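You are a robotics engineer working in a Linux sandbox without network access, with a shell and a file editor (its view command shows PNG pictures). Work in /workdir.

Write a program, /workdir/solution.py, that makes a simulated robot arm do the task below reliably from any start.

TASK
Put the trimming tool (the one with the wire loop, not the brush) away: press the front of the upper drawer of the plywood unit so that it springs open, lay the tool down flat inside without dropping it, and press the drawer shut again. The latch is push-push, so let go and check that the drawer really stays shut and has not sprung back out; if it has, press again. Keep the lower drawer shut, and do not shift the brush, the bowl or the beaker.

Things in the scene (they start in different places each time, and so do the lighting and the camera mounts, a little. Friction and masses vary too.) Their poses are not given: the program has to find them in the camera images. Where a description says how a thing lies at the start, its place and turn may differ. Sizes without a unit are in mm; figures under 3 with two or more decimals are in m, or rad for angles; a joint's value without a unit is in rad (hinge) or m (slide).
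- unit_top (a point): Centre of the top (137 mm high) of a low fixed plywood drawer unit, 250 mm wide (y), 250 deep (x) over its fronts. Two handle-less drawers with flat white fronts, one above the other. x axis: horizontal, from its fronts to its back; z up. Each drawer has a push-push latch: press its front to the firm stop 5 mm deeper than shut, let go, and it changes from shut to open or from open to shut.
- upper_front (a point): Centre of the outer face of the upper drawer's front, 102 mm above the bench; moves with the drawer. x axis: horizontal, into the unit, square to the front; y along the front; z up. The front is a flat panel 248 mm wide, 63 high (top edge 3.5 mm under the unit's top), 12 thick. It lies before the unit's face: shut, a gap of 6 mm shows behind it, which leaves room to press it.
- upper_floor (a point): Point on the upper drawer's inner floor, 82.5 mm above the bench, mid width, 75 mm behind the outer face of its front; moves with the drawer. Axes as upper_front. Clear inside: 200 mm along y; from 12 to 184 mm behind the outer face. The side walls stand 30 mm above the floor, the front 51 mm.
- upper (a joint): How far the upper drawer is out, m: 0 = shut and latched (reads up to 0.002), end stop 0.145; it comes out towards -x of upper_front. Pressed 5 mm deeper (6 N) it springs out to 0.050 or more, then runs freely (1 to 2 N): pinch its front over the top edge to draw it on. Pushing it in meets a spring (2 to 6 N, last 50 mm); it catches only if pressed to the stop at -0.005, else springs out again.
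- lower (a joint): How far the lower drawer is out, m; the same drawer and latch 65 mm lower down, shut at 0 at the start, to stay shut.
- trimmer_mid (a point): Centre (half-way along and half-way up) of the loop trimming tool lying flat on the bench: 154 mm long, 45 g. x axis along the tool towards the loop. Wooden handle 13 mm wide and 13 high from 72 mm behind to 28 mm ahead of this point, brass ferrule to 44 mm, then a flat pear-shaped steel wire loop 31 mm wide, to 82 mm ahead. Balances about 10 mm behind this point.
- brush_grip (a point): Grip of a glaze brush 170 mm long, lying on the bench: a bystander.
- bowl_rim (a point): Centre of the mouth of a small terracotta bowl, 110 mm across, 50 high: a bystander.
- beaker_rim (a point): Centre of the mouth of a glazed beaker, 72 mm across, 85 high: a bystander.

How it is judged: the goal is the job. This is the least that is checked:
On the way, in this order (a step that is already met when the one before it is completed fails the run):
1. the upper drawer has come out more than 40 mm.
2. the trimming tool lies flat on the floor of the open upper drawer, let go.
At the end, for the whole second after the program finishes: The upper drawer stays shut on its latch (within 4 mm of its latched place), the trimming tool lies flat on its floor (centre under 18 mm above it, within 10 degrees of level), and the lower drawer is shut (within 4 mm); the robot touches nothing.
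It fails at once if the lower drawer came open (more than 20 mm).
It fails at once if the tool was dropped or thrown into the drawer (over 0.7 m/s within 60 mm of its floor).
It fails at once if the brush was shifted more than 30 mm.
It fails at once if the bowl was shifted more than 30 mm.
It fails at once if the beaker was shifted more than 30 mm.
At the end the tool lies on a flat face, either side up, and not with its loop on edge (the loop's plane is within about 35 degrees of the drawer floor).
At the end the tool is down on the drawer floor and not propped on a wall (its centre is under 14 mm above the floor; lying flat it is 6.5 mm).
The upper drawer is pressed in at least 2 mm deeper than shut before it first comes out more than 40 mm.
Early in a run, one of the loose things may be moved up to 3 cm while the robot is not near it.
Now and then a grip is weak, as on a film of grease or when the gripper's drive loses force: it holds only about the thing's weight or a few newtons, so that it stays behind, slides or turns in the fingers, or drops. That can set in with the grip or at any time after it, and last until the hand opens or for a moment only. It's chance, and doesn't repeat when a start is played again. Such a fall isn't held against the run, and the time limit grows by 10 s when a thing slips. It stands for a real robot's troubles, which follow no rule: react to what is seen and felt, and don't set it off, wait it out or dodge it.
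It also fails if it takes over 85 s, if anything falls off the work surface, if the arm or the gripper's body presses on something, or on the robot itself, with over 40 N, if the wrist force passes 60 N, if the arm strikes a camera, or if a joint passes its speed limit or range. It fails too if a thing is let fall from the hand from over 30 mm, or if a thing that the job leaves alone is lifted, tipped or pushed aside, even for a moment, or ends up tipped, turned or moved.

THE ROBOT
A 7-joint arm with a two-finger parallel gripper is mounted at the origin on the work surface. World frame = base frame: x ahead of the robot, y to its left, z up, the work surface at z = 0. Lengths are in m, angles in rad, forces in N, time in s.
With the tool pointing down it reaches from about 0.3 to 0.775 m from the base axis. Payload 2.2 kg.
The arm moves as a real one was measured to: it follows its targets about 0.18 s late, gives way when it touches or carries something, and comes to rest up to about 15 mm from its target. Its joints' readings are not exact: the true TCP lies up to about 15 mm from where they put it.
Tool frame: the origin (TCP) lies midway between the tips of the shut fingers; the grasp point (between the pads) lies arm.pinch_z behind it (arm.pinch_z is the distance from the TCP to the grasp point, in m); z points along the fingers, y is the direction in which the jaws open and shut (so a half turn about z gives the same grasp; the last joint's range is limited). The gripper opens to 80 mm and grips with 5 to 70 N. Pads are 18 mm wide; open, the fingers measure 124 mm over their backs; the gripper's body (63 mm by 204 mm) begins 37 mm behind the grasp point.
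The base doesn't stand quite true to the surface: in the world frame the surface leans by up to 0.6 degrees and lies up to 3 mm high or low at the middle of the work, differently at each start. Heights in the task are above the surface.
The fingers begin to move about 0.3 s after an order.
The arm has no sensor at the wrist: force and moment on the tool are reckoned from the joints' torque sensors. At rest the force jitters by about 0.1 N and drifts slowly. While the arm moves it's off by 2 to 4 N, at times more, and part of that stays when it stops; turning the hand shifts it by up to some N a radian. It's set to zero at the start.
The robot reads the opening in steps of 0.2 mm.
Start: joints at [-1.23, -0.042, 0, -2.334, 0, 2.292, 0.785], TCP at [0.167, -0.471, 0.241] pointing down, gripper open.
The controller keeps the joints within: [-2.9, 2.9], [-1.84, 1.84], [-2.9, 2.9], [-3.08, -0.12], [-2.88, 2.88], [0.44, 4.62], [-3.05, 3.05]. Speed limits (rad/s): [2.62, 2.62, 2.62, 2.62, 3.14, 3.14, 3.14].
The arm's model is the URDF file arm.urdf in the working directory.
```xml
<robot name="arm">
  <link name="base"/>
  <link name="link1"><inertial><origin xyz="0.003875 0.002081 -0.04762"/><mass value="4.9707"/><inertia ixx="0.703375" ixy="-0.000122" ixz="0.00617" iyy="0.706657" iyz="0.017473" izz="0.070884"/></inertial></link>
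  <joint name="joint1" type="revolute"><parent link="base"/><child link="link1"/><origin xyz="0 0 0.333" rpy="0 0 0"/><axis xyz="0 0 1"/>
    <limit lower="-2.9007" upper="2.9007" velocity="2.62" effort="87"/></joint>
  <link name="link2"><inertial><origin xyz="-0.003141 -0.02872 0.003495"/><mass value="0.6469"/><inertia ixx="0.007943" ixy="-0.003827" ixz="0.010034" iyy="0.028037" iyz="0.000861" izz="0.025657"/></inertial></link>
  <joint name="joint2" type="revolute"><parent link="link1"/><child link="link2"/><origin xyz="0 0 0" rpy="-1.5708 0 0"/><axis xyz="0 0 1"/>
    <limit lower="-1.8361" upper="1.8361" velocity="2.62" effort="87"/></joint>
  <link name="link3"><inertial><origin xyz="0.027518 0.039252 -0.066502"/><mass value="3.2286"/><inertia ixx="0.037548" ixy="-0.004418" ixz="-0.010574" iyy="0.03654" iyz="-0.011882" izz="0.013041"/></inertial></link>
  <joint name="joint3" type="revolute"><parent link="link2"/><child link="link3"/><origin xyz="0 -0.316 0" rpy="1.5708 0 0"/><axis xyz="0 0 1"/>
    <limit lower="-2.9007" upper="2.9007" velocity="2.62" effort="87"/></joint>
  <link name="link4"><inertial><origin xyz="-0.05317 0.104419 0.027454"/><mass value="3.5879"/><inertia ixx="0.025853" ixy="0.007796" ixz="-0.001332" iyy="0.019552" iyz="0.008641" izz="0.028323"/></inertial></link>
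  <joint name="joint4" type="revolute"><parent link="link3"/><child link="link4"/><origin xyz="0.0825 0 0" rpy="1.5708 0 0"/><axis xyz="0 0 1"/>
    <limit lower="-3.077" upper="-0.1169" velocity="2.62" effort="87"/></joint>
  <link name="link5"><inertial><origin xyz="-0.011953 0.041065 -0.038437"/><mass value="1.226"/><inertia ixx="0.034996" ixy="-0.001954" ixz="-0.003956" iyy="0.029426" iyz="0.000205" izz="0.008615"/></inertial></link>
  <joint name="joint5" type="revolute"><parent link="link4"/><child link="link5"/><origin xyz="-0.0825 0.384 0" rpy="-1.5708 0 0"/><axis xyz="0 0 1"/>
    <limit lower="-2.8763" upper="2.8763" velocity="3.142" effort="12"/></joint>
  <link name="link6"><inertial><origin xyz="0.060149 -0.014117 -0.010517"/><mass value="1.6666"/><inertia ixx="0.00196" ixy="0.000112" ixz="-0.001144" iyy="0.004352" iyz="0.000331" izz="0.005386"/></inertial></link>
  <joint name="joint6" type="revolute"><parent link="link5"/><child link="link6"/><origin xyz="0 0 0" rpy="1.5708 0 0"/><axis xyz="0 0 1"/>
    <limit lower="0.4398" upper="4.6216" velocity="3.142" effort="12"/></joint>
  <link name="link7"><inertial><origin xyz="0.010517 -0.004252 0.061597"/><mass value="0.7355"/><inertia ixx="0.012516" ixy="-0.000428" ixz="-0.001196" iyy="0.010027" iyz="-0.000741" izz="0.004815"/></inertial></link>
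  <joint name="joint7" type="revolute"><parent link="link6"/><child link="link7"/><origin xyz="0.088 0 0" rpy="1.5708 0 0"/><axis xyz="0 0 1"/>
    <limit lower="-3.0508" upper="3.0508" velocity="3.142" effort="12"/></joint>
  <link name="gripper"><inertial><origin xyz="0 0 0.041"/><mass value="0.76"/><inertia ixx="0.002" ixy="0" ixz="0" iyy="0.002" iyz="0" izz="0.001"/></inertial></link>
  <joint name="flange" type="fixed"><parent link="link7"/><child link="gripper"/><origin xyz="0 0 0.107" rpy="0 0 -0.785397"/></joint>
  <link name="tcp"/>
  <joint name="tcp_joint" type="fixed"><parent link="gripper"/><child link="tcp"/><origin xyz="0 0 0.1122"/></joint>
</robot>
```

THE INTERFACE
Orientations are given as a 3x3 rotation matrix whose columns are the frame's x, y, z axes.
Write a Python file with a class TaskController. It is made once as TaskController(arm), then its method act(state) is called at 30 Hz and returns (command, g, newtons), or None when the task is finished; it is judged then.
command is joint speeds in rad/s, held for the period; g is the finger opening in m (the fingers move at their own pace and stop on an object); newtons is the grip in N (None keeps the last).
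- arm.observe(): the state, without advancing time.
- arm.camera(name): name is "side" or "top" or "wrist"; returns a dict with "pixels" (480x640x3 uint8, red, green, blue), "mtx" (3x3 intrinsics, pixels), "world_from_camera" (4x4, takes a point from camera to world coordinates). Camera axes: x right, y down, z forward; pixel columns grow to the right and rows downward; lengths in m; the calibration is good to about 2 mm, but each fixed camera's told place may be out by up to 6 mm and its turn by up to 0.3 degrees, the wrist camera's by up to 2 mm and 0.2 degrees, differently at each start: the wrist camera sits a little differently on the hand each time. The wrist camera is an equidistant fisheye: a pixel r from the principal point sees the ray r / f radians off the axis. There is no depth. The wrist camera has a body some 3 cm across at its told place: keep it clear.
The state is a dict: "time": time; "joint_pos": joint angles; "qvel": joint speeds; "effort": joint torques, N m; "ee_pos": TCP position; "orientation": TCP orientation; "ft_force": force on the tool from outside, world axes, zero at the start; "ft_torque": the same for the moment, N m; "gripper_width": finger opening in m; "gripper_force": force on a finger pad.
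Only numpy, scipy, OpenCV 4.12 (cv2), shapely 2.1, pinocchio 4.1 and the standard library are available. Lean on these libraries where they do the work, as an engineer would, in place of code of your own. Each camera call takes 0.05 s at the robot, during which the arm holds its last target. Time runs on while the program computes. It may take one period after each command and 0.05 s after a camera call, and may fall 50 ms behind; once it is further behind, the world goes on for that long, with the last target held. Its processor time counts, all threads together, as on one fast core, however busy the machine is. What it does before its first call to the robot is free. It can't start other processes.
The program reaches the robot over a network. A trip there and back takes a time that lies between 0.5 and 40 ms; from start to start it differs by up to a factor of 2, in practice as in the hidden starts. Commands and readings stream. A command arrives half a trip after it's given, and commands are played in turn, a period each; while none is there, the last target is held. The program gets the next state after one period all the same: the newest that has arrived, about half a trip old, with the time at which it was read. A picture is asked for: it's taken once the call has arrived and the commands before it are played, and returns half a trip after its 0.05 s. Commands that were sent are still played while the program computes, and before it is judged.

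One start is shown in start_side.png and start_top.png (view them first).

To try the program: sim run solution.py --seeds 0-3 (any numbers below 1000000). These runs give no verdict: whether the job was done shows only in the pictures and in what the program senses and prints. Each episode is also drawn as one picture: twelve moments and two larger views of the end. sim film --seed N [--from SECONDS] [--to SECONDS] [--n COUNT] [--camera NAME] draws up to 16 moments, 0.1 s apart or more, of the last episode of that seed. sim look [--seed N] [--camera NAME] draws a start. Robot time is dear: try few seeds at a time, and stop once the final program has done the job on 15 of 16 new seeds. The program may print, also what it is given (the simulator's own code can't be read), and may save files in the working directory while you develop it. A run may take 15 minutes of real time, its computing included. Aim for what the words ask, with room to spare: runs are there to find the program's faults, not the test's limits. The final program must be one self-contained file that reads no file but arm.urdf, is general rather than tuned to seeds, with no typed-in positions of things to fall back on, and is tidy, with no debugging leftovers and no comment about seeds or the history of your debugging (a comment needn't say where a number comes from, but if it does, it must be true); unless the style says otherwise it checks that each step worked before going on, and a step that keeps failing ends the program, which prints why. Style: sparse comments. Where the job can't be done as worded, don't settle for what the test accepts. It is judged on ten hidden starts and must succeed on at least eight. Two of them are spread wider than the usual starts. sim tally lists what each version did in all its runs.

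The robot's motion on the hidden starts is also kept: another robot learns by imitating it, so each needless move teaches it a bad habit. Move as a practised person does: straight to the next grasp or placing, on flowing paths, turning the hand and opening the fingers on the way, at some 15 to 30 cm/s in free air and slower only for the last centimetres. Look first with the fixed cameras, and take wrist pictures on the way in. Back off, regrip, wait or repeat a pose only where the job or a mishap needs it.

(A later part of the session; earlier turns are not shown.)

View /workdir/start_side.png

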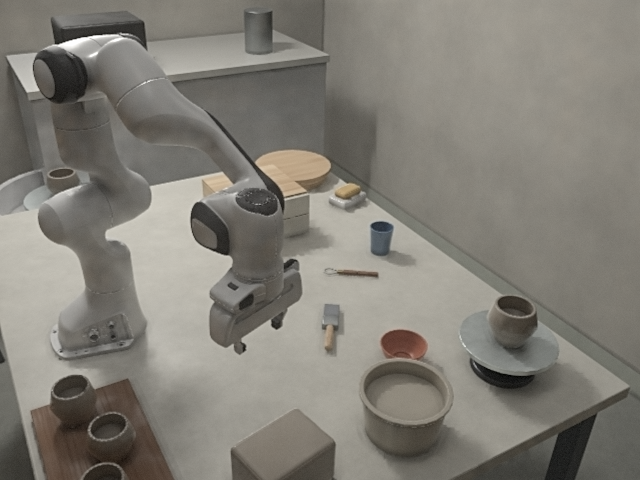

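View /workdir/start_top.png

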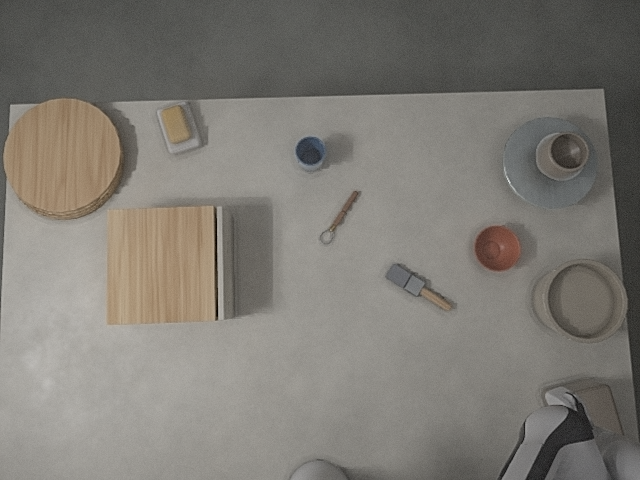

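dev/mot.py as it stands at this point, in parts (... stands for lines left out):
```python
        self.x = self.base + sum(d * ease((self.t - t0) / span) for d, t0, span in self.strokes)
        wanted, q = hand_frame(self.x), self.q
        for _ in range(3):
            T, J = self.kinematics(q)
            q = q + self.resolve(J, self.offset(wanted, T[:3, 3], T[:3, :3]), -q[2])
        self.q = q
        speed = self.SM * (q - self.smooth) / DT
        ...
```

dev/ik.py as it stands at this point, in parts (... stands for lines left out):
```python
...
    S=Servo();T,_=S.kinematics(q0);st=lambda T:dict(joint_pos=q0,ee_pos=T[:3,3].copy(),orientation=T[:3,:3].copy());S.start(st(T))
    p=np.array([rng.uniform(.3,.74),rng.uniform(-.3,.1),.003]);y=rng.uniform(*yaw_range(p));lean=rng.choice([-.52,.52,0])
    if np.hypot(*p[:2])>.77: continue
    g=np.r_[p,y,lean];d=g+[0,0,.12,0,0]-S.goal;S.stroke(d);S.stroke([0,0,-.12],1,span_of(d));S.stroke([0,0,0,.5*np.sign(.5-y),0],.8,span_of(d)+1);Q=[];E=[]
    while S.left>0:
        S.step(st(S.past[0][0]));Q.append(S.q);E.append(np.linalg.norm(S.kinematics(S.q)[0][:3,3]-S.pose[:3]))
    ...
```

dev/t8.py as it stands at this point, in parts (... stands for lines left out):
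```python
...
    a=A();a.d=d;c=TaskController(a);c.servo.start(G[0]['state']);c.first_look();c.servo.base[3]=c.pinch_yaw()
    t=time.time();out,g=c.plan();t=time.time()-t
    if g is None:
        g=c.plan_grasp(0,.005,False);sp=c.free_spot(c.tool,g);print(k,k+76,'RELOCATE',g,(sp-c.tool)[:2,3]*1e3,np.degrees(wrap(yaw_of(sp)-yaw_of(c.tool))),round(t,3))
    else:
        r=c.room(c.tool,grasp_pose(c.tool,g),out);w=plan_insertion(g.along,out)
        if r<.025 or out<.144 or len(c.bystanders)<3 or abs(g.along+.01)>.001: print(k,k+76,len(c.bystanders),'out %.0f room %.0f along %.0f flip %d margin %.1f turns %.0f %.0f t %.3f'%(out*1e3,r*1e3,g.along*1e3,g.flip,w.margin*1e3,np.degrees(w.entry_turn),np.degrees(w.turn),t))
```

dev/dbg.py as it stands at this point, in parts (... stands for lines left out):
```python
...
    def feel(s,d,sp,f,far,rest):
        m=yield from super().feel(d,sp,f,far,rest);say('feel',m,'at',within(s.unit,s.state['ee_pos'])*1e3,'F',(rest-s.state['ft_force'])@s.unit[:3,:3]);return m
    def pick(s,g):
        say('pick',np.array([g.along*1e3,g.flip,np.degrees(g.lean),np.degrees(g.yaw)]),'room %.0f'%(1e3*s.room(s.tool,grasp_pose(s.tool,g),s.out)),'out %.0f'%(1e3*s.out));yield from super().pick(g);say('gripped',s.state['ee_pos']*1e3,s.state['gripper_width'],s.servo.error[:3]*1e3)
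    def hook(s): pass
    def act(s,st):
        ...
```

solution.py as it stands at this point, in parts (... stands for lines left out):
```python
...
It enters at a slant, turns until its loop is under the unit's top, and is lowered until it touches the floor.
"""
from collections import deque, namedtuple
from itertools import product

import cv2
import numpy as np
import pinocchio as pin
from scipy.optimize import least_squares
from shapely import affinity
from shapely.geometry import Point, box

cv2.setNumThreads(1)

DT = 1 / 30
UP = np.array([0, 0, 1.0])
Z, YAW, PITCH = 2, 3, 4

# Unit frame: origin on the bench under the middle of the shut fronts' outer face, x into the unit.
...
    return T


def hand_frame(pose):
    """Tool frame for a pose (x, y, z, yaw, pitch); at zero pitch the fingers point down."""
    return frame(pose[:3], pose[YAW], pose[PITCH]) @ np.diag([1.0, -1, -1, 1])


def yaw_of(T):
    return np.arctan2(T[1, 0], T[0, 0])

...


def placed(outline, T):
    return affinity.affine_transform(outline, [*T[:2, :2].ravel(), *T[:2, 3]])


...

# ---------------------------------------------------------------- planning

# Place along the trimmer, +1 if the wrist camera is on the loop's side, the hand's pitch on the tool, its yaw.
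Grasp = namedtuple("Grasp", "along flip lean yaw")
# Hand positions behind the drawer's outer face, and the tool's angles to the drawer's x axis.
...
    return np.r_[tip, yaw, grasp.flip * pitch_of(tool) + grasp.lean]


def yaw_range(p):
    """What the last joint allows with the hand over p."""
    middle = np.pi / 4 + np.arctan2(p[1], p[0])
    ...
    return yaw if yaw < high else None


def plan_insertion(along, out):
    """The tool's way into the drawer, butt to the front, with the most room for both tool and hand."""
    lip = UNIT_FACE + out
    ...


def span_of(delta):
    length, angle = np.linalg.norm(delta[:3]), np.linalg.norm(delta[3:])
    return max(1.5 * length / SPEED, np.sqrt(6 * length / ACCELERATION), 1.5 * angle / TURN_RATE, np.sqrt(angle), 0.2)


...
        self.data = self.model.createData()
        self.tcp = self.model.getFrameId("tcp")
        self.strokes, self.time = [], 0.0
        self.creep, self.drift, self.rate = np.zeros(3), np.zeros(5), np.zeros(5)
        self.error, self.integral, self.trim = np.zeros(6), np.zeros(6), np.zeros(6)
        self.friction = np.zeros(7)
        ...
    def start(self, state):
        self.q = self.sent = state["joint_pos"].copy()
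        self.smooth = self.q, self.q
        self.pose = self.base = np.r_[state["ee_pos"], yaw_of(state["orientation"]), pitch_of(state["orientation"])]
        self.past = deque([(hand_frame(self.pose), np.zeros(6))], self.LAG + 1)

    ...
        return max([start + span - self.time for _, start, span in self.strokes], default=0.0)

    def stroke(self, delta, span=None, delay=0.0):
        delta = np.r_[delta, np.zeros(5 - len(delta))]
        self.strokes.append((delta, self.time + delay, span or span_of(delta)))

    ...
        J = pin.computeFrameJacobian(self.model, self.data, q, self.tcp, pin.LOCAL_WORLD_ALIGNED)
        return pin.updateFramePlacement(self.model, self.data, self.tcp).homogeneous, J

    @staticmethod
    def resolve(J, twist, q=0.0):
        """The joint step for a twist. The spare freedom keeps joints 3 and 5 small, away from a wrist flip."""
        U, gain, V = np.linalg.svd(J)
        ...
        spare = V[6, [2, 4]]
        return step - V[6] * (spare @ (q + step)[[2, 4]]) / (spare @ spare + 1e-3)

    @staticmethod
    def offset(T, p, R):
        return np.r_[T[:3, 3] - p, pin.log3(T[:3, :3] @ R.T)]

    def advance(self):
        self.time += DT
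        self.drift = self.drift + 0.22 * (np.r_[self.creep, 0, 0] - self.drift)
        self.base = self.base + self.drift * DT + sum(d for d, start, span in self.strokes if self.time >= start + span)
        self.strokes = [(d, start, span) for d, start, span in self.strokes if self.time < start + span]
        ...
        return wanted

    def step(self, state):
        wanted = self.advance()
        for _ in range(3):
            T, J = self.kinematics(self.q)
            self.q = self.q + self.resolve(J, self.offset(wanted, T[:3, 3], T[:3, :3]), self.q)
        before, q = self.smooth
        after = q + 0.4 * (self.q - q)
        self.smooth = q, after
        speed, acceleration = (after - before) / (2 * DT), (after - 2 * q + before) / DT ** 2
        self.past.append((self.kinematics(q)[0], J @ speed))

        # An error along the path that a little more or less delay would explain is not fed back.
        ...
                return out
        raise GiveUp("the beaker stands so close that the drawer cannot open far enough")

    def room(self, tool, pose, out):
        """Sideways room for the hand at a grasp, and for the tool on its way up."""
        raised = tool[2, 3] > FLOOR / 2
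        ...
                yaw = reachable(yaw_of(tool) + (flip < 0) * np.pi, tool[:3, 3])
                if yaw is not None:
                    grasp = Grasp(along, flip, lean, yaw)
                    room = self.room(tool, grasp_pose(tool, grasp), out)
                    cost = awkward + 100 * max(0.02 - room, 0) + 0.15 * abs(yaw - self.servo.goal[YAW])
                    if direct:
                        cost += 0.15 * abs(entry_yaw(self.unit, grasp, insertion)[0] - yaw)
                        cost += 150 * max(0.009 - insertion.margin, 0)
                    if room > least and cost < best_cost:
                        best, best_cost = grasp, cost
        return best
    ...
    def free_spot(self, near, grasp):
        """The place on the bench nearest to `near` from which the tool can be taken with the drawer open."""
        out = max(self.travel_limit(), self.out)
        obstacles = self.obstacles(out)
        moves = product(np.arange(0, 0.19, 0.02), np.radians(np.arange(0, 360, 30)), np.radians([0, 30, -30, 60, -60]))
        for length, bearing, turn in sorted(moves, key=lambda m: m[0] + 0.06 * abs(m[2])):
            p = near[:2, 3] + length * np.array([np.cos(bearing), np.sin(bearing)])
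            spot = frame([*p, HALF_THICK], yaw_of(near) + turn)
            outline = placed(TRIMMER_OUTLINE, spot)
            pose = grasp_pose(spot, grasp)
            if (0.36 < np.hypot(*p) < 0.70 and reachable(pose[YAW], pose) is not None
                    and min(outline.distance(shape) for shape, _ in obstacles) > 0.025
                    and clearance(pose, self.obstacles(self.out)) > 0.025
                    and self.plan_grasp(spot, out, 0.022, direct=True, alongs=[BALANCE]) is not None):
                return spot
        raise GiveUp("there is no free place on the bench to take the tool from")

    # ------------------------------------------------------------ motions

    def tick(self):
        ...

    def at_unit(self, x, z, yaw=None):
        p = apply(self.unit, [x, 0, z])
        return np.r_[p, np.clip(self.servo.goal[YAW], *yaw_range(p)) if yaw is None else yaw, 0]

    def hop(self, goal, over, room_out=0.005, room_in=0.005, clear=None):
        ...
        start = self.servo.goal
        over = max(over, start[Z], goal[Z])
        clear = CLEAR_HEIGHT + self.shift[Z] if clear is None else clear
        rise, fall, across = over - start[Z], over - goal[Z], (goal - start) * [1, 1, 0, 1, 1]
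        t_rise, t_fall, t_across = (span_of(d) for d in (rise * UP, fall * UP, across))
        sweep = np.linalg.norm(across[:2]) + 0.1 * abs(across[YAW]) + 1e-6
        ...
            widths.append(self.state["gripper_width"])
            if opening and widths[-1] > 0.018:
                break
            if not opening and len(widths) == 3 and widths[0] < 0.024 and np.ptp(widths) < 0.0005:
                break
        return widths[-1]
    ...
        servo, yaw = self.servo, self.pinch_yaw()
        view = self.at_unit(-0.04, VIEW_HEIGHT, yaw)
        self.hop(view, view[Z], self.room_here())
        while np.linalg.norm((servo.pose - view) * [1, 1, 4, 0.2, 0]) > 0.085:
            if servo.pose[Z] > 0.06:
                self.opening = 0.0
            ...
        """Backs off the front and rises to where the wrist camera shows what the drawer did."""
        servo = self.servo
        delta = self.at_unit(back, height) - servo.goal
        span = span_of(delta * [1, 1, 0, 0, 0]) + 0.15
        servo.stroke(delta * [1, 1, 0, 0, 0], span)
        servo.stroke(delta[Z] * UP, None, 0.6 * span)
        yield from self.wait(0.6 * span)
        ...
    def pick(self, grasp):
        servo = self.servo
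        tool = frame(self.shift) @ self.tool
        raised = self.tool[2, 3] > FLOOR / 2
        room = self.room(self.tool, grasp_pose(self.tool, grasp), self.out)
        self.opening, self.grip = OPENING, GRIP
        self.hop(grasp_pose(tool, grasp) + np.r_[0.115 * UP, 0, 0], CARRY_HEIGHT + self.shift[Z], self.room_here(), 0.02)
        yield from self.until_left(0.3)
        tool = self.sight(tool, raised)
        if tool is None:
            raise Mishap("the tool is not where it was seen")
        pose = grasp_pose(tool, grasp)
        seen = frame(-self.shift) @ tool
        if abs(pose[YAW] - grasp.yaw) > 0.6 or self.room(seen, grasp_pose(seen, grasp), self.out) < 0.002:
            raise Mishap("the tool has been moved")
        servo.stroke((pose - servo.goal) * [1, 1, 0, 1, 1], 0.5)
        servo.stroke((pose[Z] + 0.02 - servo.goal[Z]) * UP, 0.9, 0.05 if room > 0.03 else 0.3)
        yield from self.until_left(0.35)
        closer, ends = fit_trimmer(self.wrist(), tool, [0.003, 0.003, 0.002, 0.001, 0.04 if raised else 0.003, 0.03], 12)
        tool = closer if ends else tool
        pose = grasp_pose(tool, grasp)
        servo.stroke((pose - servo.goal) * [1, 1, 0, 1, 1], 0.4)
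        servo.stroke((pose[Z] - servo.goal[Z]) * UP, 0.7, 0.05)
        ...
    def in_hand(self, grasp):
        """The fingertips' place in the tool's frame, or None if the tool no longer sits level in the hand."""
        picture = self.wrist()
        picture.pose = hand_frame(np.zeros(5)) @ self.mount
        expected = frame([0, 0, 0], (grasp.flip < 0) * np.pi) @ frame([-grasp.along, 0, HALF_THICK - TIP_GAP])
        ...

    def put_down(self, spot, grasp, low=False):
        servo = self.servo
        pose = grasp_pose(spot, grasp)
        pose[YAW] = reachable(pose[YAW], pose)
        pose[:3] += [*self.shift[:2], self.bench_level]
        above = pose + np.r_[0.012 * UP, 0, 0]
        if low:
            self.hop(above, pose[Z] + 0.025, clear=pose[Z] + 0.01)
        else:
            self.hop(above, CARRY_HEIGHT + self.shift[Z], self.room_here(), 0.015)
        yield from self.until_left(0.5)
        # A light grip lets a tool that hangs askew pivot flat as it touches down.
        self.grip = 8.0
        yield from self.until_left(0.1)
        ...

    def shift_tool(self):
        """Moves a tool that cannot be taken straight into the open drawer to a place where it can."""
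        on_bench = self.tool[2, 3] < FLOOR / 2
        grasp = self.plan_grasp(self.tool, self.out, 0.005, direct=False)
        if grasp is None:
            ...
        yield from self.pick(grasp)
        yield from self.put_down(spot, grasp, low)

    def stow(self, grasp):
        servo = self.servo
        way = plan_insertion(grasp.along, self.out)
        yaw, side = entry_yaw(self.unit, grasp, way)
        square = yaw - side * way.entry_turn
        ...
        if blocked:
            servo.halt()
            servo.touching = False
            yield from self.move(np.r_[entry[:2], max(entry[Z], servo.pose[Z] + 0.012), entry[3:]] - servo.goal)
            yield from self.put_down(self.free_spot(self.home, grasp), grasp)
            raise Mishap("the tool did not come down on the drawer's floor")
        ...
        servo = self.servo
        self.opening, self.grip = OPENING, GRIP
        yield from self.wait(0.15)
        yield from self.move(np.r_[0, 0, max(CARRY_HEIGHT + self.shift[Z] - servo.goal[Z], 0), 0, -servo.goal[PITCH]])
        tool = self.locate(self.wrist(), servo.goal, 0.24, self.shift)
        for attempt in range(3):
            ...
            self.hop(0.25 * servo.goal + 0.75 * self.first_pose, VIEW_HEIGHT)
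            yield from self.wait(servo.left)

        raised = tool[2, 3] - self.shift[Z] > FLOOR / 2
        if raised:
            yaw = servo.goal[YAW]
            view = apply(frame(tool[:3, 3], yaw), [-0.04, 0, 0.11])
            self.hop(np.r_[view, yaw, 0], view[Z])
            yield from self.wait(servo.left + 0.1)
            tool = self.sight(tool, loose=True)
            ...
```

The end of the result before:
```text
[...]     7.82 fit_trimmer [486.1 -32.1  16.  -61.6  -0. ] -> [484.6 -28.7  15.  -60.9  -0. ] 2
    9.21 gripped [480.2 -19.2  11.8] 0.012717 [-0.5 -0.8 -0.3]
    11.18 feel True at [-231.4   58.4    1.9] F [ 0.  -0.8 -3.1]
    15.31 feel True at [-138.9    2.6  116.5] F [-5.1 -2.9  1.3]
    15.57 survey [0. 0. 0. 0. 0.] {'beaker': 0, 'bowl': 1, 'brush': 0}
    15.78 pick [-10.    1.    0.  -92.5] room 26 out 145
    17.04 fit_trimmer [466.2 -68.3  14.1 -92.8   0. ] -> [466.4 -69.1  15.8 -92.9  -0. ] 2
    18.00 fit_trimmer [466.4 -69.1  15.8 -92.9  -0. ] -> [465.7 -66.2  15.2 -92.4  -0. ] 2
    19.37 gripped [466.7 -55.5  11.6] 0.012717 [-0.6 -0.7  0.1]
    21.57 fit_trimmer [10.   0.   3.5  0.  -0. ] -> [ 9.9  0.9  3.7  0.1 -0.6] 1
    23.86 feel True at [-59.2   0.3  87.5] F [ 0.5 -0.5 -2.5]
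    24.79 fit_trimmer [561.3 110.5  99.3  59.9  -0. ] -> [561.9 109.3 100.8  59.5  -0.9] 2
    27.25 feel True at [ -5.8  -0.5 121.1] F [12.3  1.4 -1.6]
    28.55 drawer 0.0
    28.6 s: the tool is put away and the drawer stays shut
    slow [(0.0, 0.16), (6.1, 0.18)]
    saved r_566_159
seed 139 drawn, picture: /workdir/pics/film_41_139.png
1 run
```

```bash
cd /workdir; python3 - <<'E'
exec(open('dev/ed.py').read())
a=s.index("    @staticmethod\n    def resolve");b=s.index("    @staticmethod\n    def offset")
s=s[:a]+'''    def resolve(self, J, twist, q=0.0):
        """The joint step for a twist. The spare freedom draws joints 3 and 5 gently towards zero."""
        pull = -0.04 * (self.WILLING < 1) * q
        A = J * self.WILLING
        return pull + A.T @ np.linalg.solve(A @ J.T + 1e-4 * np.eye(6), twist - J @ pull)

    def solve(self, q, wanted):
        for _ in range(3):
            T, J = self.kinematics(q)
            q = q + self.resolve(J, self.offset(wanted, T[:3, 3], T[:3, :3]), q)
        return q

    def at_ease(self, pose):
        """Whether the arm can lean the hand into a pose without nearing a limit or a wrist flip."""
        if abs(pose[PITCH]) < 0.05:
            return True
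        bearing = np.arctan2(pose[1], pose[0])
        q = np.array([bearing, 0.6, 0, -2.1, 0, 2.7, np.pi / 4 + bearing - pose[YAW]])
        for share in (0, 0, 0.25, 0.5, 0.75, 1, 1, 1):
            q = self.solve(q, hand_frame(pose * [1, 1, 1, 1, share]))
        inside = np.minimum(q - self.model.lowerPositionLimit, self.model.upperPositionLimit - q).min() > 0.15
        return inside and q[3] < -1.2 and q[5] < 3.0 and abs(q[[2, 4]]).max() < 0.9

'''+s[b:]
rep('''        wanted = self.advance()
        for _ in range(3):
            T, J = self.kinematics(self.q)
            self.q = self.q + self.resolve(J, self.offset(wanted, T[:3, 3], T[:3, :3]), self.q)
''','''        self.q = self.solve(self.q, self.advance())
''')
rep("        self.past.append((self.kinematics(q)[0], J @ speed))","        T, J = self.kinematics(q)\n        self.past.append((T, J @ speed))")
rep("    LAG = 4\n","    WILLING = np.array([1, 1, 0.2, 1, 0.5, 1, 1])\n    LAG = 4\n")
rep("room = self.room(tool, grasp_pose(tool, grasp), out)","pose = grasp_pose(tool, grasp)\n                    room = self.room(tool, pose, out)")
rep("if room > least and cost < best_cost:","if room > least and cost < best_cost and self.servo.at_ease(pose):")
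rep('''            pose = grasp_pose(spot, grasp)
            if (0.36 < np.hypot(*p) < 0.70 and reachable(pose[YAW], pose) is not None
                    and min(outline.distance(shape) for shape, _ in obstacles) > 0.025
                    and clearance(pose, self.obstacles(self.out)) > 0.025
                    and self.plan_grasp(spot, out, 0.022, direct=True, alongs=[BALANCE]) is not None):
                return spot
''','''            if not 0.36 < np.hypot(*p) < 0.70 or min(outline.distance(shape) for shape, _ in obstacles) < 0.025:
                continue
            yaw = reachable(yaw_of(spot) + (grasp.flip < 0) * np.pi, p)
            if yaw is None:
                continue
            pose = grasp_pose(spot, grasp._replace(yaw=yaw))
            if (clearance(pose, present) > 0.025 and self.plan_grasp(spot, out, 0.025, True, [BALANCE]) is not None
                    and self.servo.at_ease(pose)):
                return spot
''')
rep("        obstacles = self.obstacles(out)\n        moves","        obstacles, present = self.obstacles(out), self.obstacles(self.out)\n        moves")
save()
E
sed -i 's/    g=np.r_\[p,y,lean\];d=/    g=np.r_[p,y,lean]\n    if not S.at_ease(g) or not S.at_ease(g+[0,0,0,.5*np.sign(.5-y),0]): bad+=1;continue\n    d=/; s/R=\[\]/R=[];bad=0/; s/range(150)/range(400)/' dev/ik.py; echo "print(bad,len(R))" >> dev/ik.py; python3 dev/ik.py; sed -i 's/c.plan_grasp(0,/c.plan_grasp(c.tool,0,/' dev/t8.py; python3 dev/t8.py | grep -e RELOC -e Err
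```

```text
[ 0.3   0.04  0.   -1.73  0.  ] [0.94 0.91 0.07 0.61 0.12 0.79 1.2 ] 0.01 3 0.0 [ 0.14  0.29 -0.01 -2.94 -0.04  3.23  2.19]
[0.3  0.01 0.   0.17 0.  ] [0.9  0.91 0.04 0.6  0.13 0.79 0.86] 0.02 3 0.0 [ 0.05  0.29 -0.01 -2.94 -0.04  3.23  0.19]
[ 0.32  0.09  0.   -1.35  0.  ] [0.97 0.81 0.05 0.58 0.15 0.7  1.03] 0.02 3 0.0 [ 0.28  0.31 -0.01 -2.87 -0.05  3.18  1.96]
[ 0.3   0.01  0.   -1.98  0.  ] [0.9  0.92 0.07 0.61 0.12 0.8  1.3 ] 0.02 3 0.0 [ 0.05  0.29 -0.01 -2.95 -0.04  3.24  2.34]
[1.   0.92 0.29 0.88 1.12 0.8  2.17 0.42 1.21]
161 235
Traceback (most recent call last):
  File "/workdir/dev/t8.py", line 12, in <module>
    g=c.plan_grasp(c.tool,0,.005,False);sp=c.free_spot(c.tool,g);print(k,k+76,'RELOCATE',g,(sp-c.tool)[:2,3]*1e3,np.degrees(wrap(yaw_of(sp)-yaw_of(c.tool))),round(t,3))
                                           ~~~~~~~~~~~^^^^^^^^^^
  File "<string>", line 748, in free_spot
AttributeError: 'NoneType' object has no attribute 'flip'
```

```bash
cd /workdir; sed -i 's/ and q\[5\] < 3.0 and abs/ and abs/' solution.py; python3 dev/ik.py;  python3 dev/t8.py | grep -e RELOC -e Err
```

```text
[ 0.3   0.04  0.   -1.73  0.  ] [0.94 0.91 0.07 0.61 0.12 0.79 1.2 ] 0.01 3 0.0 [ 0.14  0.29 -0.01 -2.94 -0.04  3.23  2.19]
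[0.47 0.1  0.   3.73 0.52] [2.15 0.83 2.41 0.93 2.76 0.68 2.08] 0.19 3 0.1 [-0.6   0.64  0.64 -2.36 -2.42  2.77 -0.22]
[ 0.52  0.1   0.   -0.84 -0.52] [0.88 0.51 0.66 0.49 1.46 0.4  1.57] -0.22 6 0.1 [ 0.18  0.56 -0.05 -2.21 -2.02  2.91  3.24]
[ 0.38 -0.03  0.   -0.08 -0.52] [0.98 0.95 0.28 0.68 0.94 0.85 0.71] -0.04 3 0.0 [-0.46  0.62  0.08 -2.83 -0.5   3.88  0.41]
[ 0.45  0.08  0.   -0.76 -0.52] [1.05 0.58 0.54 0.57 1.55 0.44 1.85] -0.41 6 0.1 [-0.01  0.46  0.13 -2.41 -2.33  2.82  3.43]
[ 0.31 -0.01  0.    1.97  0.52] [0.72 0.87 0.29 0.48 1.12 0.34 1.14] 0.05 3 0.1 [ 0.16  0.3  -0.08 -2.74 -1.22  2.62  0.58]
[ 0.49 -0.1   0.   -1.15 -0.52] [0.81 0.53 0.62 0.48 1.5  0.55 1.93] -0.29 6 0.1 [-0.31  0.53  0.06 -2.28 -2.18  2.87  3.3 ]
[ 0.4  -0.04  0.   -0.65 -0.52] [2.11 2.54 2.75 0.64 1.99 1.73 2.22] -0.72 1 0.2 [-1.62 -2.53  1.88 -2.53 -0.38  4.91  3.32]
[ 0.35 -0.27  0.    0.33 -0.52] [0.96 0.59 0.21 0.65 2.34 0.91 3.04] 0.37 3 0.0 [-0.92  0.47  0.16 -2.41  1.04  2.62 -1.8 ]
[ 0.51 -0.02  0.   -0.29 -0.52] [1.05 0.52 0.78 0.62 2.81 0.6  2.49] -0.08 6 0.1 [-0.98  0.82  0.71 -2.21 -2.38  2.93  2.38]
[ 0.49 -0.05  0.   -0.02 -0.52] [2.97 0.75 1.34 1.26 6.87 0.69 5.7 ] 0.21 3 0.1 [ 0.1   0.51 -0.16 -2.33  2.03  2.78 -1.7 ]
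[ 0.41  0.02  0.    0.56 -0.52] [3.29 2.71 2.79 0.62 1.81 1.81 2.07] -0.79 1 0.2 [ 1.6  -2.58 -1.85 -2.51  0.33  4.94 -1.76]
[ 0.44 -0.15  0.    0.42 -0.52] [1.12 0.57 0.27 0.54 2.03 0.67 2.24] 0.3 3 0.0 [-0.54  0.48  0.14 -2.39  1.26  2.68 -1.76]
[ 0.48  0.08  0.    0.72 -0.52] [1.68 0.54 0.78 0.64 2.51 0.53 2.37] 0.12 3 0.1 [ 0.78  0.61 -0.47 -2.28  2.53  2.89 -1.48]
[ 0.52 -0.22  0.    2.83  0.52] [0.91 0.55 1.01 0.28 2.1  0.72 2.57] 0.6 3 0.0 [ 0.01  0.72 -0.25 -2.33  0.45  3.48 -2.15]
[ 0.49 -0.18  0.    3.15  0.52] [1.81 0.53 1.96 0.39 2.52 0.74 3.26] 0.46 6 0.0 [-0.25  0.65 -0.03 -2.49  0.18  3.66 -2.32]
[ 0.33 -0.15  0.   -0.62 -0.52] [1.88 0.98 2.17 0.78 2.68 1.03 1.63] -0.02 3 0.0 [-0.63  0.64  0.02 -2.89 -0.29  4.02  0.54]
[ 0.36 -0.25  0.    2.51  0.52] [0.96 0.67 1.13 0.49 2.23 0.73 1.72] 0.25 4 0.1 [-0.93  0.45  0.27 -2.48 -2.23  2.73  0.25]
[ 0.58 -0.2   0.   -1.2  -0.52] [0.71 0.48 0.69 0.44 1.8  1.03 2.53] 0.32 6 0.0 [ 0.15  0.79 -0.48 -2.2  -0.25  3.39  1.62]
[ 0.49 -0.07  0.   -0.19 -0.52] [1.2  0.68 1.09 1.07 6.17 0.7  5.08] 0.12 6 0.1 [-1.3   0.93  0.8  -2.26 -2.25  2.95  1.9 ]
[ 0.6  -0.14  0.    0.51 -0.52] [0.69 0.51 0.76 0.46 1.49 0.8  2.37] 0.48 3 0.0 [-0.56  0.77  0.33 -2.19  0.13  3.43  0.26]
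[ 0.43  0.02  0.   -0.46 -0.52] [2.31 3.2  2.9  0.61 2.24 2.15 2.43] -1.2 1 0.3 [-1.51 -2.8   1.75 -2.43 -0.21  4.98  3.56]
[ 0.4   0.05  0.    0.05 -0.52] [0.89 0.85 0.72 0.63 0.97 0.75 0.65] -0.03 3 0.0 [-0.2   0.62  0.08 -2.77 -0.44  3.85  0.49]
[ 0.46  0.04  0.    0.7  -0.52] [1.69 0.56 0.7  0.58 2.42 0.54 2.33] 0.12 3 0.1 [ 0.64  0.54 -0.42 -2.36  2.59  2.86 -1.65]
[ 0.41  0.05  0.   -0.11 -0.52] [4.28 2.49 4.06 1.32 7.   1.55 6.52] -0.01 3 0.0 [-0.08  0.62  0.04 -2.77 -0.29  3.88  0.6 ]
[ 0.36  0.02  0.   -0.62 -0.52] [1.31 1.79 1.75 0.7  0.93 1.2  1.67] -0.33 6 0.1 [-1.46 -2.15  1.99 -2.71 -0.55  4.74  3.09]
[ 0.51 -0.08  0.   -0.01 -0.52] [1.2  0.54 0.88 0.79 3.71 0.68 3.22] 0.28 3 0.1 [-0.03  0.54 -0.09 -2.27  1.9   2.8  -1.64]
[0.3  0.01 0.   0.17 0.  ] [0.9  0.91 0.04 0.6  0.13 0.79 0.86] 0.02 3 0.0 [ 0.05  0.29 -0.01 -2.94 -0.04  3.23  0.19]
[ 0.31 -0.23  0.    0.36 -0.52] [1.16 0.67 0.43 0.79 2.25 0.9  2.99] 0.25 3 0.0 [-0.88  0.39  0.12 -2.56  1.16  2.62 -1.95]
[ 0.46 -0.02  0.   -0.31 -0.52] [1.91 0.69 1.75 1.04 4.97 0.66 4.47] -0.23 6 0.1 [-1.13  0.79  0.79 -2.35 -2.52  2.87  2.48]
[ 0.32 -0.21  0.    0.48 -0.52] [1.14 0.67 0.41 0.75 1.96 0.8  2.67] 0.24 3 0.0 [-0.8   0.39  0.13 -2.56  1.12  2.61 -1.95]
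[ 0.32  0.09  0.   -1.35  0.  ] [0.97 0.81 0.05 0.58 0.15 0.7  1.03] 0.02 3 0.0 [ 0.28  0.31 -0.01 -2.87 -0.05  3.18  1.96]
[ 0.3   0.01  0.   -1.98  0.  ] [0.9  0.92 0.07 0.61 0.12 0.8  1.3 ] 0.02 3 0.0 [ 0.05  0.29 -0.01 -2.95 -0.04  3.24  2.34]
[ 0.31 -0.22  0.   -0.12 -0.52] [2.39 0.65 1.18 0.81 4.41 1.01 4.3 ] 0.17 3 0.1 [-0.63  0.36 -0.02 -2.61  1.81  2.68 -2.02]
[4.28 3.2  4.06 1.32 7.   2.15 6.52 1.99 2.74]
59 337
33 109 RELOCATE Grasp(along=np.float64(-0.06), flip=1, lean=np.float64(-0.5235987755982988), yaw=np.float64(-0.4439258376527695)) [ 0. 40.] -29.999999999999993 0.069
46 122 RELOCATE Grasp(along=np.float64(-0.030000000000000013), flip=-1, lean=np.float64(0.0), yaw=np.float64(-1.5871813926885414)) [-35. -20.] 0.0 0.069
```

```bash
cd /workdir; python3 - <<'E'
exec(open('dev/ed.py').read())
def cut(a,b,new):
    global s
    i=s.index(a);j=s.index(b,i);s=s[:i]+new+s[j:]
rep("Z, YAW, PITCH = 2, 3, 4","Z, YAW = 2, 3\nLEVEL = np.array([1.0, 1, 0, 1])")
cut('def hand_frame','def yaw_of','''def hand_frame(pose):
    """Tool frame for a pose (x, y, z, yaw); the fingers always point down."""
    return frame(pose[:3], pose[YAW]) @ np.diag([1.0, -1, -1, 1])


''')
cut("# Place along the trimmer","def yaw_range",'''# Place along the trimmer, +1 if the wrist camera is on the loop's side, the angle through which the shutting
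# jaws swing the tool, and the hand's yaw.
Grasp = namedtuple("Grasp", "along flip twist yaw")
# Hand positions behind the drawer's outer face, and the tool's angles to the drawer's x axis.
Insertion = namedtuple("Insertion", "margin entry_x entry_turn x turn")


def opening_for(twist):
    return OPENING + 0.028 * abs(twist)


@lru_cache
def hand_parts(opening):
    """Outline and height over the TCP of the fingers' tips and backs, the body and the wrist camera."""
    return [(box(-0.011, -opening / 2 - 0.018, 0.011, opening / 2 + 0.018), 0.0),
            (box(-0.012, -opening / 2 - 0.026, 0.012, opening / 2 + 0.026), 0.026),
            (box(-BODY_HALF_X, -BODY_HALF_Y, BODY_HALF_X, BODY_HALF_Y), 0.046),
            (box(0, -0.025, 0.092, 0.025), 0.072)]


def clearance(pose, opening, obstacles):
    """Least sideways gap between the hand, come straight down to a pose, and the obstacles it reaches down to."""
    gap, T = 0.2, frame(pose[:3], pose[YAW])
    for part, height in hand_parts(opening):
        outline = placed(part, T)
        gap = min([gap] + [outline.distance(shape) for shape, top in obstacles if pose[Z] + height < top + 0.006])
    return gap


def swung(tool, grasp):
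    return tool @ frame([grasp.along, 0, 0], grasp.twist) @ frame([-grasp.along, 0, 0])


def grasp_pose(tool, grasp):
    yaw = yaw_of(tool) + grasp.twist + (grasp.flip < 0) * np.pi
    return np.r_[apply(tool, [grasp.along, 0, 0]) + (TIP_GAP - HALF_THICK) * UP, grasp.yaw + wrap(yaw - grasp.yaw)]


''')
rep("from itertools import product","from functools import lru_cache\nfrom itertools import product")
rep("from shapely import affinity\n","from shapely import transform\n")
rep("affinity.affine_transform(outline, [*T[:2, :2].ravel(), *T[:2, 3]])","transform(outline, lambda p: p @ T[:2, :2].T + T[:2, 3])")
rep("np.linalg.norm(delta[3:])\n","np.abs(delta[3:]).sum()\n")
s=s.replace("np.zeros(5)","np.zeros(4)").replace("5 - len(delta)","4 - len(delta)").replace("np.r_[self.creep, 0, 0]","np.r_[self.creep, 0]")
rep(', pitch_of(state["orientation"])]',']')
cut("    def solve(self","    @staticmethod\n    def offset","")
rep("        self.q = self.solve(self.q, self.advance())\n",'''        wanted = self.advance()
        for _ in range(3):
            T, J = self.kinematics(self.q)
            self.q = self.q + self.resolve(J, self.offset(wanted, T[:3, 3], T[:3, :3]), self.q)
''')
s=s.replace("* [1, 1, 0, 1, 1]","* LEVEL").replace("[1, 1, 0, 0, 0]","[1, 1, 0, 0]").replace("[1, 1, 4, 0.2, 0]","[1, 1, 4, 0.2]").replace("np.r_[0.012 * UP, 0, 0]","np.r_[0.012 * UP, 0]").replace("np.r_[0.115 * UP, 0, 0]","np.r_[0.115 * UP, 0]")
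rep("if yaw is None else yaw, 0]","if yaw is None else yaw]")
rep("np.r_[view, yaw, 0]","np.r_[view, yaw]")
rep("np.r_[0, 0, max(CARRY_HEIGHT + self.shift[Z] - servo.goal[Z], 0), 0, -servo.goal[PITCH]]","max(CARRY_HEIGHT + self.shift[Z] - servo.goal[Z], 0) * UP")
rep("entry[3:]]","entry[YAW]]")
cut("    def room(self","    # ------------------------------------------------------------ motions",'''    def room(self, tool, grasp, obstacles):
        """Sideways room for the hand at a grasp, and for the tool as it is swung and lifted."""
        gaps = [clearance(grasp_pose(tool, grasp), opening_for(grasp.twist), obstacles)]
        lifted = placed(TRIMMER_OUTLINE, swung(tool, grasp))
        gaps.append(lifted.distance(obstacles[0][0]) if tool[2, 3] < UNIT_TOP else 1.0)
        if grasp.twist:
            swept = lifted.union(placed(TRIMMER_OUTLINE, swung(tool, grasp._replace(twist=grasp.twist / 2))))
            gaps += [swept.distance(shape) for shape, top in obstacles[1:] if top > tool[2, 3]]
        return min(gaps)

    def plan_grasp(self, tool, out, direct, least=0.009, beat=np.inf, plain=False):
        """The best grasp and its cost. A direct one lets the tool be laid in the drawer without letting go."""
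        obstacles = self.obstacles(out, hollow=is_raised(tool))
        best = None
        for awkward, along, twist in GRASP_CHOICES[:1] if plain else GRASP_CHOICES:
            if awkward >= beat:
                break
            insertion = plan_insertion(along, out)
            if direct and (insertion.margin < 0.005 or abs(along - BALANCE) > 0.031):
                continue
            for flip in (1, -1):
                yaw = reachable(yaw_of(tool) + twist + (flip < 0) * np.pi, tool[:3, 3])
                if yaw is None:
                    continue
                grasp = Grasp(along, flip, twist, yaw)
                cost = awkward + 0.12 * abs(yaw - self.servo.goal[YAW])
                if direct:
                    cost += 0.12 * abs(entry_yaw(self.unit, grasp, insertion)[0] - yaw)
                    cost += 200 * max(0.009 - insertion.margin, 0)
                if cost < beat:
                    room = self.room(tool, grasp, obstacles)
                    cost += 100 * max(0.02 - room, 0)
                    if room > least and cost < beat:
                        best, beat = grasp, cost
        return best, beat

    def plan(self):
        """How far to have the drawer out, and the grasp. A shorter pull can leave the hand room beside the tool."""
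        limit = self.travel_limit()
        best, beat = (limit, None), np.inf
        if abs(pitch_of(self.tool)) > np.radians(6):
            return best
        drawn = self.out > min(limit, SHORT_PULL) - 0.008
        options = {self.out: 0.0} if drawn else {}
        if not is_raised(self.tool):
            for out in np.linspace(limit, min(limit, SHORT_PULL), 3):
                options.setdefault(out, 3 * drawn + 12 * (limit - out))
        for out, extra in options.items():
            grasp, cost = self.plan_grasp(self.tool, out, True, 0.006 if out == self.out else 0.009, beat - extra)
            if grasp is not None:
                best, beat = (out, grasp), cost + extra
        return best

    def free_spot(self, near, grasp):
        """The place on the bench nearest to `near` from which the tool can be taken with the drawer open."""
        out = max(self.travel_limit(), self.out)
        obstacles, present = self.obstacles(out), self.obstacles(self.out)
        moves = product(np.arange(0, 0.19, 0.02), np.radians(np.arange(0, 360, 30)), np.radians([0, 30, -30, 60, -60]))
        for length, bearing, turn in sorted(moves, key=lambda m: m[0] + 0.06 * abs(m[2])):
            p = near[:2, 3] + length * np.array([np.cos(bearing), np.sin(bearing)])
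            spot = frame([*p, HALF_THICK], yaw_of(near) + turn)
            outline, pose = placed(TRIMMER_OUTLINE, spot), grasp_pose(spot, grasp)
            if (0.36 < np.hypot(*p) < 0.70 and reachable(pose[YAW], pose) is not None
                    and min(outline.distance(shape) for shape, _ in obstacles) > 0.025
                    and clearance(pose, OPENING, present) > 0.025
                    and self.plan_grasp(spot, out, True, 0.025, plain=True)[0] is not None):
                return spot
        raise GiveUp("there is no free place on the bench to take the tool from")

''')
rep('''

def opening_for''','''
GRASP_CHOICES = sorted((30 * abs(along - BALANCE) + 1.5 * abs(twist), along, twist) for along, twist in product(
    BALANCE + np.arange(-6, 4) * 0.008, np.radians([0, 15, -15, 30, -30])))


def is_raised(tool):
    return tool[2, 3] > FLOOR / 2


def opening_for''')
rep("def plan_insertion(along, out):","@lru_cache\ndef plan_insertion(along, out):")
rep('''        raised = self.tool[2, 3] > FLOOR / 2
        room = self.room(self.tool, grasp_pose(self.tool, grasp), self.out)
        self.opening, self.grip = OPENING, GRIP
''','''        raised = is_raised(self.tool)
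        obstacles = self.obstacles(self.out, hollow=raised)
        room = self.room(self.tool, grasp, obstacles)
        self.opening, self.grip = opening_for(grasp.twist), GRIP
''')
rep('''        seen = frame(-self.shift) @ tool
        if abs(pose[YAW] - grasp.yaw) > 0.6 or self.room(seen, grasp_pose(seen, grasp), self.out) < 0.002:''','''        seen = frame([*tool[:2, 3] - self.shift[:2], self.tool[2, 3]], yaw_of(tool), pitch_of(tool))
        if abs(pose[YAW] - grasp.yaw) > 0.6 or self.room(seen, grasp, obstacles) < 0.002:''')
cut("        on_bench = self.tool[2, 3] < FLOOR / 2","    def stow",'''        on_bench = not is_raised(self.tool)
        grasp, _ = self.plan_grasp(self.tool, self.out, False, 0.004)
        if grasp is None:
            if not on_bench or self.out < 0.07:
                raise GiveUp("there is no room for the hand around the tool")
            yield from self.push_back()
            return
        start, held = swung(self.tool, grasp), grasp._replace(twist=0.0)
        spot = self.free_spot(start if on_bench else self.home, held)
        turn = wrap(yaw_of(spot) - yaw_of(start))
        way = [frame(start[:3, 3] * (1 - u) + spot[:3, 3] * u, yaw_of(start) + u * turn) for u in np.linspace(0.15, 1, 7)]
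        obstacles, (lowest, highest) = self.obstacles(self.out), yaw_range(spot[:3, 3])
        low = on_bench and lowest < grasp.yaw + turn < highest and all(
            clearance(grasp_pose(T, held), OPENING, obstacles) > 0.01
            and all(placed(TRIMMER_OUTLINE, T).distance(shape) > 0.01 for shape, _ in obstacles) for T in way)
        yield from self.pick(grasp)
        yield from self.put_down(spot, held, low)

''')
rep('''    def stow(self, grasp):
        servo = self.servo
''','''    def stow(self, grasp):
        servo, grasp = self.servo, grasp._replace(twist=0.0)
''')
rep('''        yield from self.until_left(0.5)
        # A light''','''        while servo.left > 0.5 and not (servo.rate[Z] < 0 and servo.pose[Z] < pose[Z] + 0.11):
            yield from self.tick()
        # A light''')
rep("raised = tool[2, 3] - self.shift[Z] > FLOOR / 2","raised = is_raised(tool)")
rep("widths[0] < 0.024 and","widths[0] < 0.03 and")
save()
E
sed -i "s/np.degrees(g.lean)/np.degrees(g.twist)/; s/s.room(s.tool,grasp_pose(s.tool,g),s.out)/s.room(s.tool,g,s.obstacles(s.out,is_raised(s.tool)))/" dev/dbg.py
sed -i "s/c.plan_grasp(c.tool,0,.005,False)/c.plan_grasp(c.tool,0,False,.004)[0]/; s/c.room(c.tool,grasp_pose(c.tool,g),out)/c.room(c.tool,g,c.obstacles(out))/; s/'out %.0f room/'tw %.0f'%np.degrees(g.twist),'out %.0f room/" dev/t8.py; python3 dev/t8.py; sim run dev/dbg.py --seeds 109;sim run dev/dbg.py --seeds 122
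```

```text
0 76 3 tw -15 out 145 room 24 along -18 flip 1 margin 10.0 turns 44 13 t 0.007
4 80 3 tw 0 out 127 room 30 along -10 flip 1 margin 9.7 turns 54 11 t 0.002
10 86 3 tw -15 out 109 room 20 along -34 flip 1 margin 9.0 turns 63 0 t 0.025
12 88 3 tw 15 out 145 room 20 along -10 flip -1 margin 11.1 turns 44 18 t 0.003
14 90 3 tw 0 out 145 room 21 along -10 flip -1 margin 11.1 turns 44 18 t 0.001
16 92 3 tw 0 out 127 room 27 along -10 flip -1 margin 9.7 turns 54 11 t 0.007
22 98 3 tw 0 out 145 room 19 along -10 flip -1 margin 11.1 turns 44 18 t 0.001
23 99 3 tw 0 out 109 room 33 along -10 flip -1 margin 9.0 turns 63 0 t 0.006
28 104 3 tw 0 out 127 room 22 along -10 flip 1 margin 9.7 turns 54 11 t 0.002
30 106 3 tw 0 out 145 room 23 along -18 flip -1 margin 10.0 turns 44 13 t 0.001
32 108 3 tw 0 out 109 room 25 along -10 flip -1 margin 9.0 turns 63 0 t 0.018
33 109 3 tw -30 out 145 room 10 along -34 flip 1 margin 9.0 turns 44 0 t 0.033
37 113 3 tw 0 out 127 room 20 along -10 flip -1 margin 9.7 turns 54 11 t 0.001
38 114 3 tw 0 out 115 room 79 along -10 flip 1 margin 9.0 turns 60 0 t 0.002
40 116 3 tw 0 out 109 room 34 along -10 flip -1 margin 9.0 turns 63 0 t 0.010
41 117 3 tw -15 out 109 room 26 along -10 flip 1 margin 9.0 turns 63 0 t 0.023
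46 122 RELOCATE Grasp(along=np.float64(-0.026000000000000002), flip=-1, twist=np.float64(0.0), yaw=np.float64(-1.5871813926885414)) [-35. -20.] 0.0 0.037
48 124 3 tw 0 out 145 room 11 along -10 flip -1 margin 11.1 turns 44 18 t 0.012
51 127 3 tw 0 out 145 room 24 along -10 flip -1 margin 11.1 turns 44 18 t 0.001
53 129 3 tw 0 out 145 room 22 along -10 flip 1 margin 11.1 turns 44 18 t 0.001
63 139 3 tw -15 out 109 room 27 along -10 flip 1 margin 9.0 turns 63 0 t 0.022
seed 109: ran (28.6 s, 0.14 s of it while the program computed)
  peaks (forces smoothed over 0.04 s; joint_speed as a share of its limit): {'wrist_N': 15.74, 'joint_speed': 0.39}
  printed:
    0.00 pick [-58.    1.  -15.  -37.7] room 13 out 0
    1.82 fit_trimmer [ 515.4 -267.     6.5  -21.8    0. ] -> [ 514.1 -269.4   18.1  -21.7   -0. ] 2
    2.76 fit_trimmer [ 514.1 -269.4   18.1  -21.7   -0. ] -> [ 515.9 -265.5   18.4  -21.4   -0. ] 2
    4.21 gripped [ 462.1 -244.6   15.2] 0.012717 [-0.2  0.3 -0.3]
    6.21 feel True at [-385.4   11.    14.9] F [-1.4 -1.7 -3.3]
    8.31 unit [540.7 190.3   0.   85.   -0. ] [540.1 190.8   7.   86.5   0.2]
    10.39 feel True at [ -1.5   0.5 119.6] F [12.9 -1.9 -3.2]
    11.39 survey [-12.8  -1.6   0.   -0.9  -0. ] {'beaker': 0, 'bowl': 0, 'brush': 0}
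    11.39 drawer 0.05499999999999987
    13.92 feel True at [-139.6    4.6  119.6] F [-5.2 -4.6 -0.6]
    14.18 survey [ 0.  -0.2  0.   0.   0. ] {'beaker': 0, 'bowl': 0, 'brush': 0}
    14.36 pick [-10.    1.    0.  -68.7] room 36 out 145
    15.86 fit_trimmer [ 514.9 -248.7   13.5  -68.4    0. ] -> [ 516.3 -249.3   18.6  -68.5   -0. ] 2
    16.57 fit_trimmer [ 516.3 -249.3   18.6  -68.5   -0. ] -> [ 514.1 -245.2   15.   -67.9   -0. ] 2
    17.91 gripped [ 510.5 -236.3   12.7] 0.012874 [-0.2  0.4 -1.3]
    20.01 fit_trimmer [10.   0.   3.5  0.  -0. ] -> [ 8.9 -1.5  3.7 -0.1 -0.5] 1
    22.32 feel True at [-60.1   0.3  86.5] F [ 1.7 -0.9 -3.3]
    23.26 fit_trimmer [540.9 145.8  97.3  68.5  -0. ] -> [542.5 145.2  99.   67.9  -0.8] 2
    25.88 feel True at [ -5.4  -2.  119.1] F [12.8  1.2 -1.9]
    27.21 drawer 0.0
    27.2 s: the tool is put away and the drawer stays shut
    slow [(0.0, 0.19)]
    saved r_541_190
seed 109 drawn, picture: /workdir/pics/film_42_109.png
1 run
seed 122: ran (30.62 s, 0.12 s of it while the program computed)
  peaks (forces smoothed over 0.04 s; joint_speed as a share of its limit): {'wrist_N': 15.23, 'joint_speed': 0.48}
  printed:
    0.00 pick [-26.   -1.    0.  -90.8] room 4 out 0
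    2.42 fit_trimmer [533.2 -91.4   6.5  89.7  -0. ] -> [533.5 -89.4   4.7  89.8  -0. ] 1
    2.4 s: the tool has been moved; looking again
    3.25 pick [ 14.   -1.    0.  -90.3] room 5 out 0
    3.83 fit_trimmer [533.  -88.8   6.5  89.9  -0. ] -> [532.9 -88.5   7.5  89.8  -0. ] 2
    4.80 fit_trimmer [532.9 -88.5   7.5  89.8  -0. ] -> [532.7 -88.3  10.6  89.9  -0. ] 2
    6.20 gripped [533.3 -73.8   7.2] 0.012874 [-0.6 -0.5 -0.1]
    8.70 feel True at [-245.     3.9    6.4] F [ -0.9  -7.8 -19.9]
    10.30 unit [523.  135.9   0.   80.8  -0. ] None
    11.26 unit [523.  135.9   0.   80.8  -0. ] [539.9 131.6   1.7  82.    0.7]
    13.18 feel True at [ -7.7   0.8 119.6] F [12.6 -3.1 -1.7]
    14.18 survey [-15.4   2.2   0.   -0.8   0. ] {'beaker': 0, 'bowl': 1, 'brush': 0}
    14.18 drawer 0.050999999999999865
    16.80 feel True at [-138.8    3.6  116.7] F [-5.2 -3.5  1.4]
    17.07 survey [ 0.1 -4.4  0.  -0.1  0. ] {'beaker': 0, 'bowl': 0, 'brush': 0}
    17.27 pick [-10.   -1.    0.  -91.2] room 37 out 145
    18.60 fit_trimmer [ 480.6 -123.1    8.2   89.2   -0. ] -> [ 481.  -123.1    9.6   89.    -0. ] 2
    19.29 fit_trimmer [ 481.  -123.1    9.6   89.    -0. ] -> [ 480.4 -120.1    8.8   89.6   -0. ] 2
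    20.65 gripped [ 482.3 -130.4    6.6] 0.012874 [-1.9  0.2 -1.3]
    22.02 fit_trimmer [-10.    0.    3.5 180.   -0. ] -> [-12.3  -0.2   3.4 179.8  -0.8] 1
    24.38 feel True at [-63.2   0.5  86.8] F [-0.3 -2.5 -2.5]
    25.31 fit_trimmer [528.5  84.   92.5  98.   -0. ] -> [529.2  83.9  92.3  97.9  -0.8] 2
    27.88 feel True at [ -5.2  -0.6 120.3] F [12.  -0.9 -1. ]
    29.21 drawer 0.0
    29.2 s: the tool is put away and the drawer stays shut
    slow [(0.0, 0.18), (3.2, 0.1)]
    saved r_523_136
seed 122 drawn, picture: /workdir/pics/film_43_122.png
1 run
```

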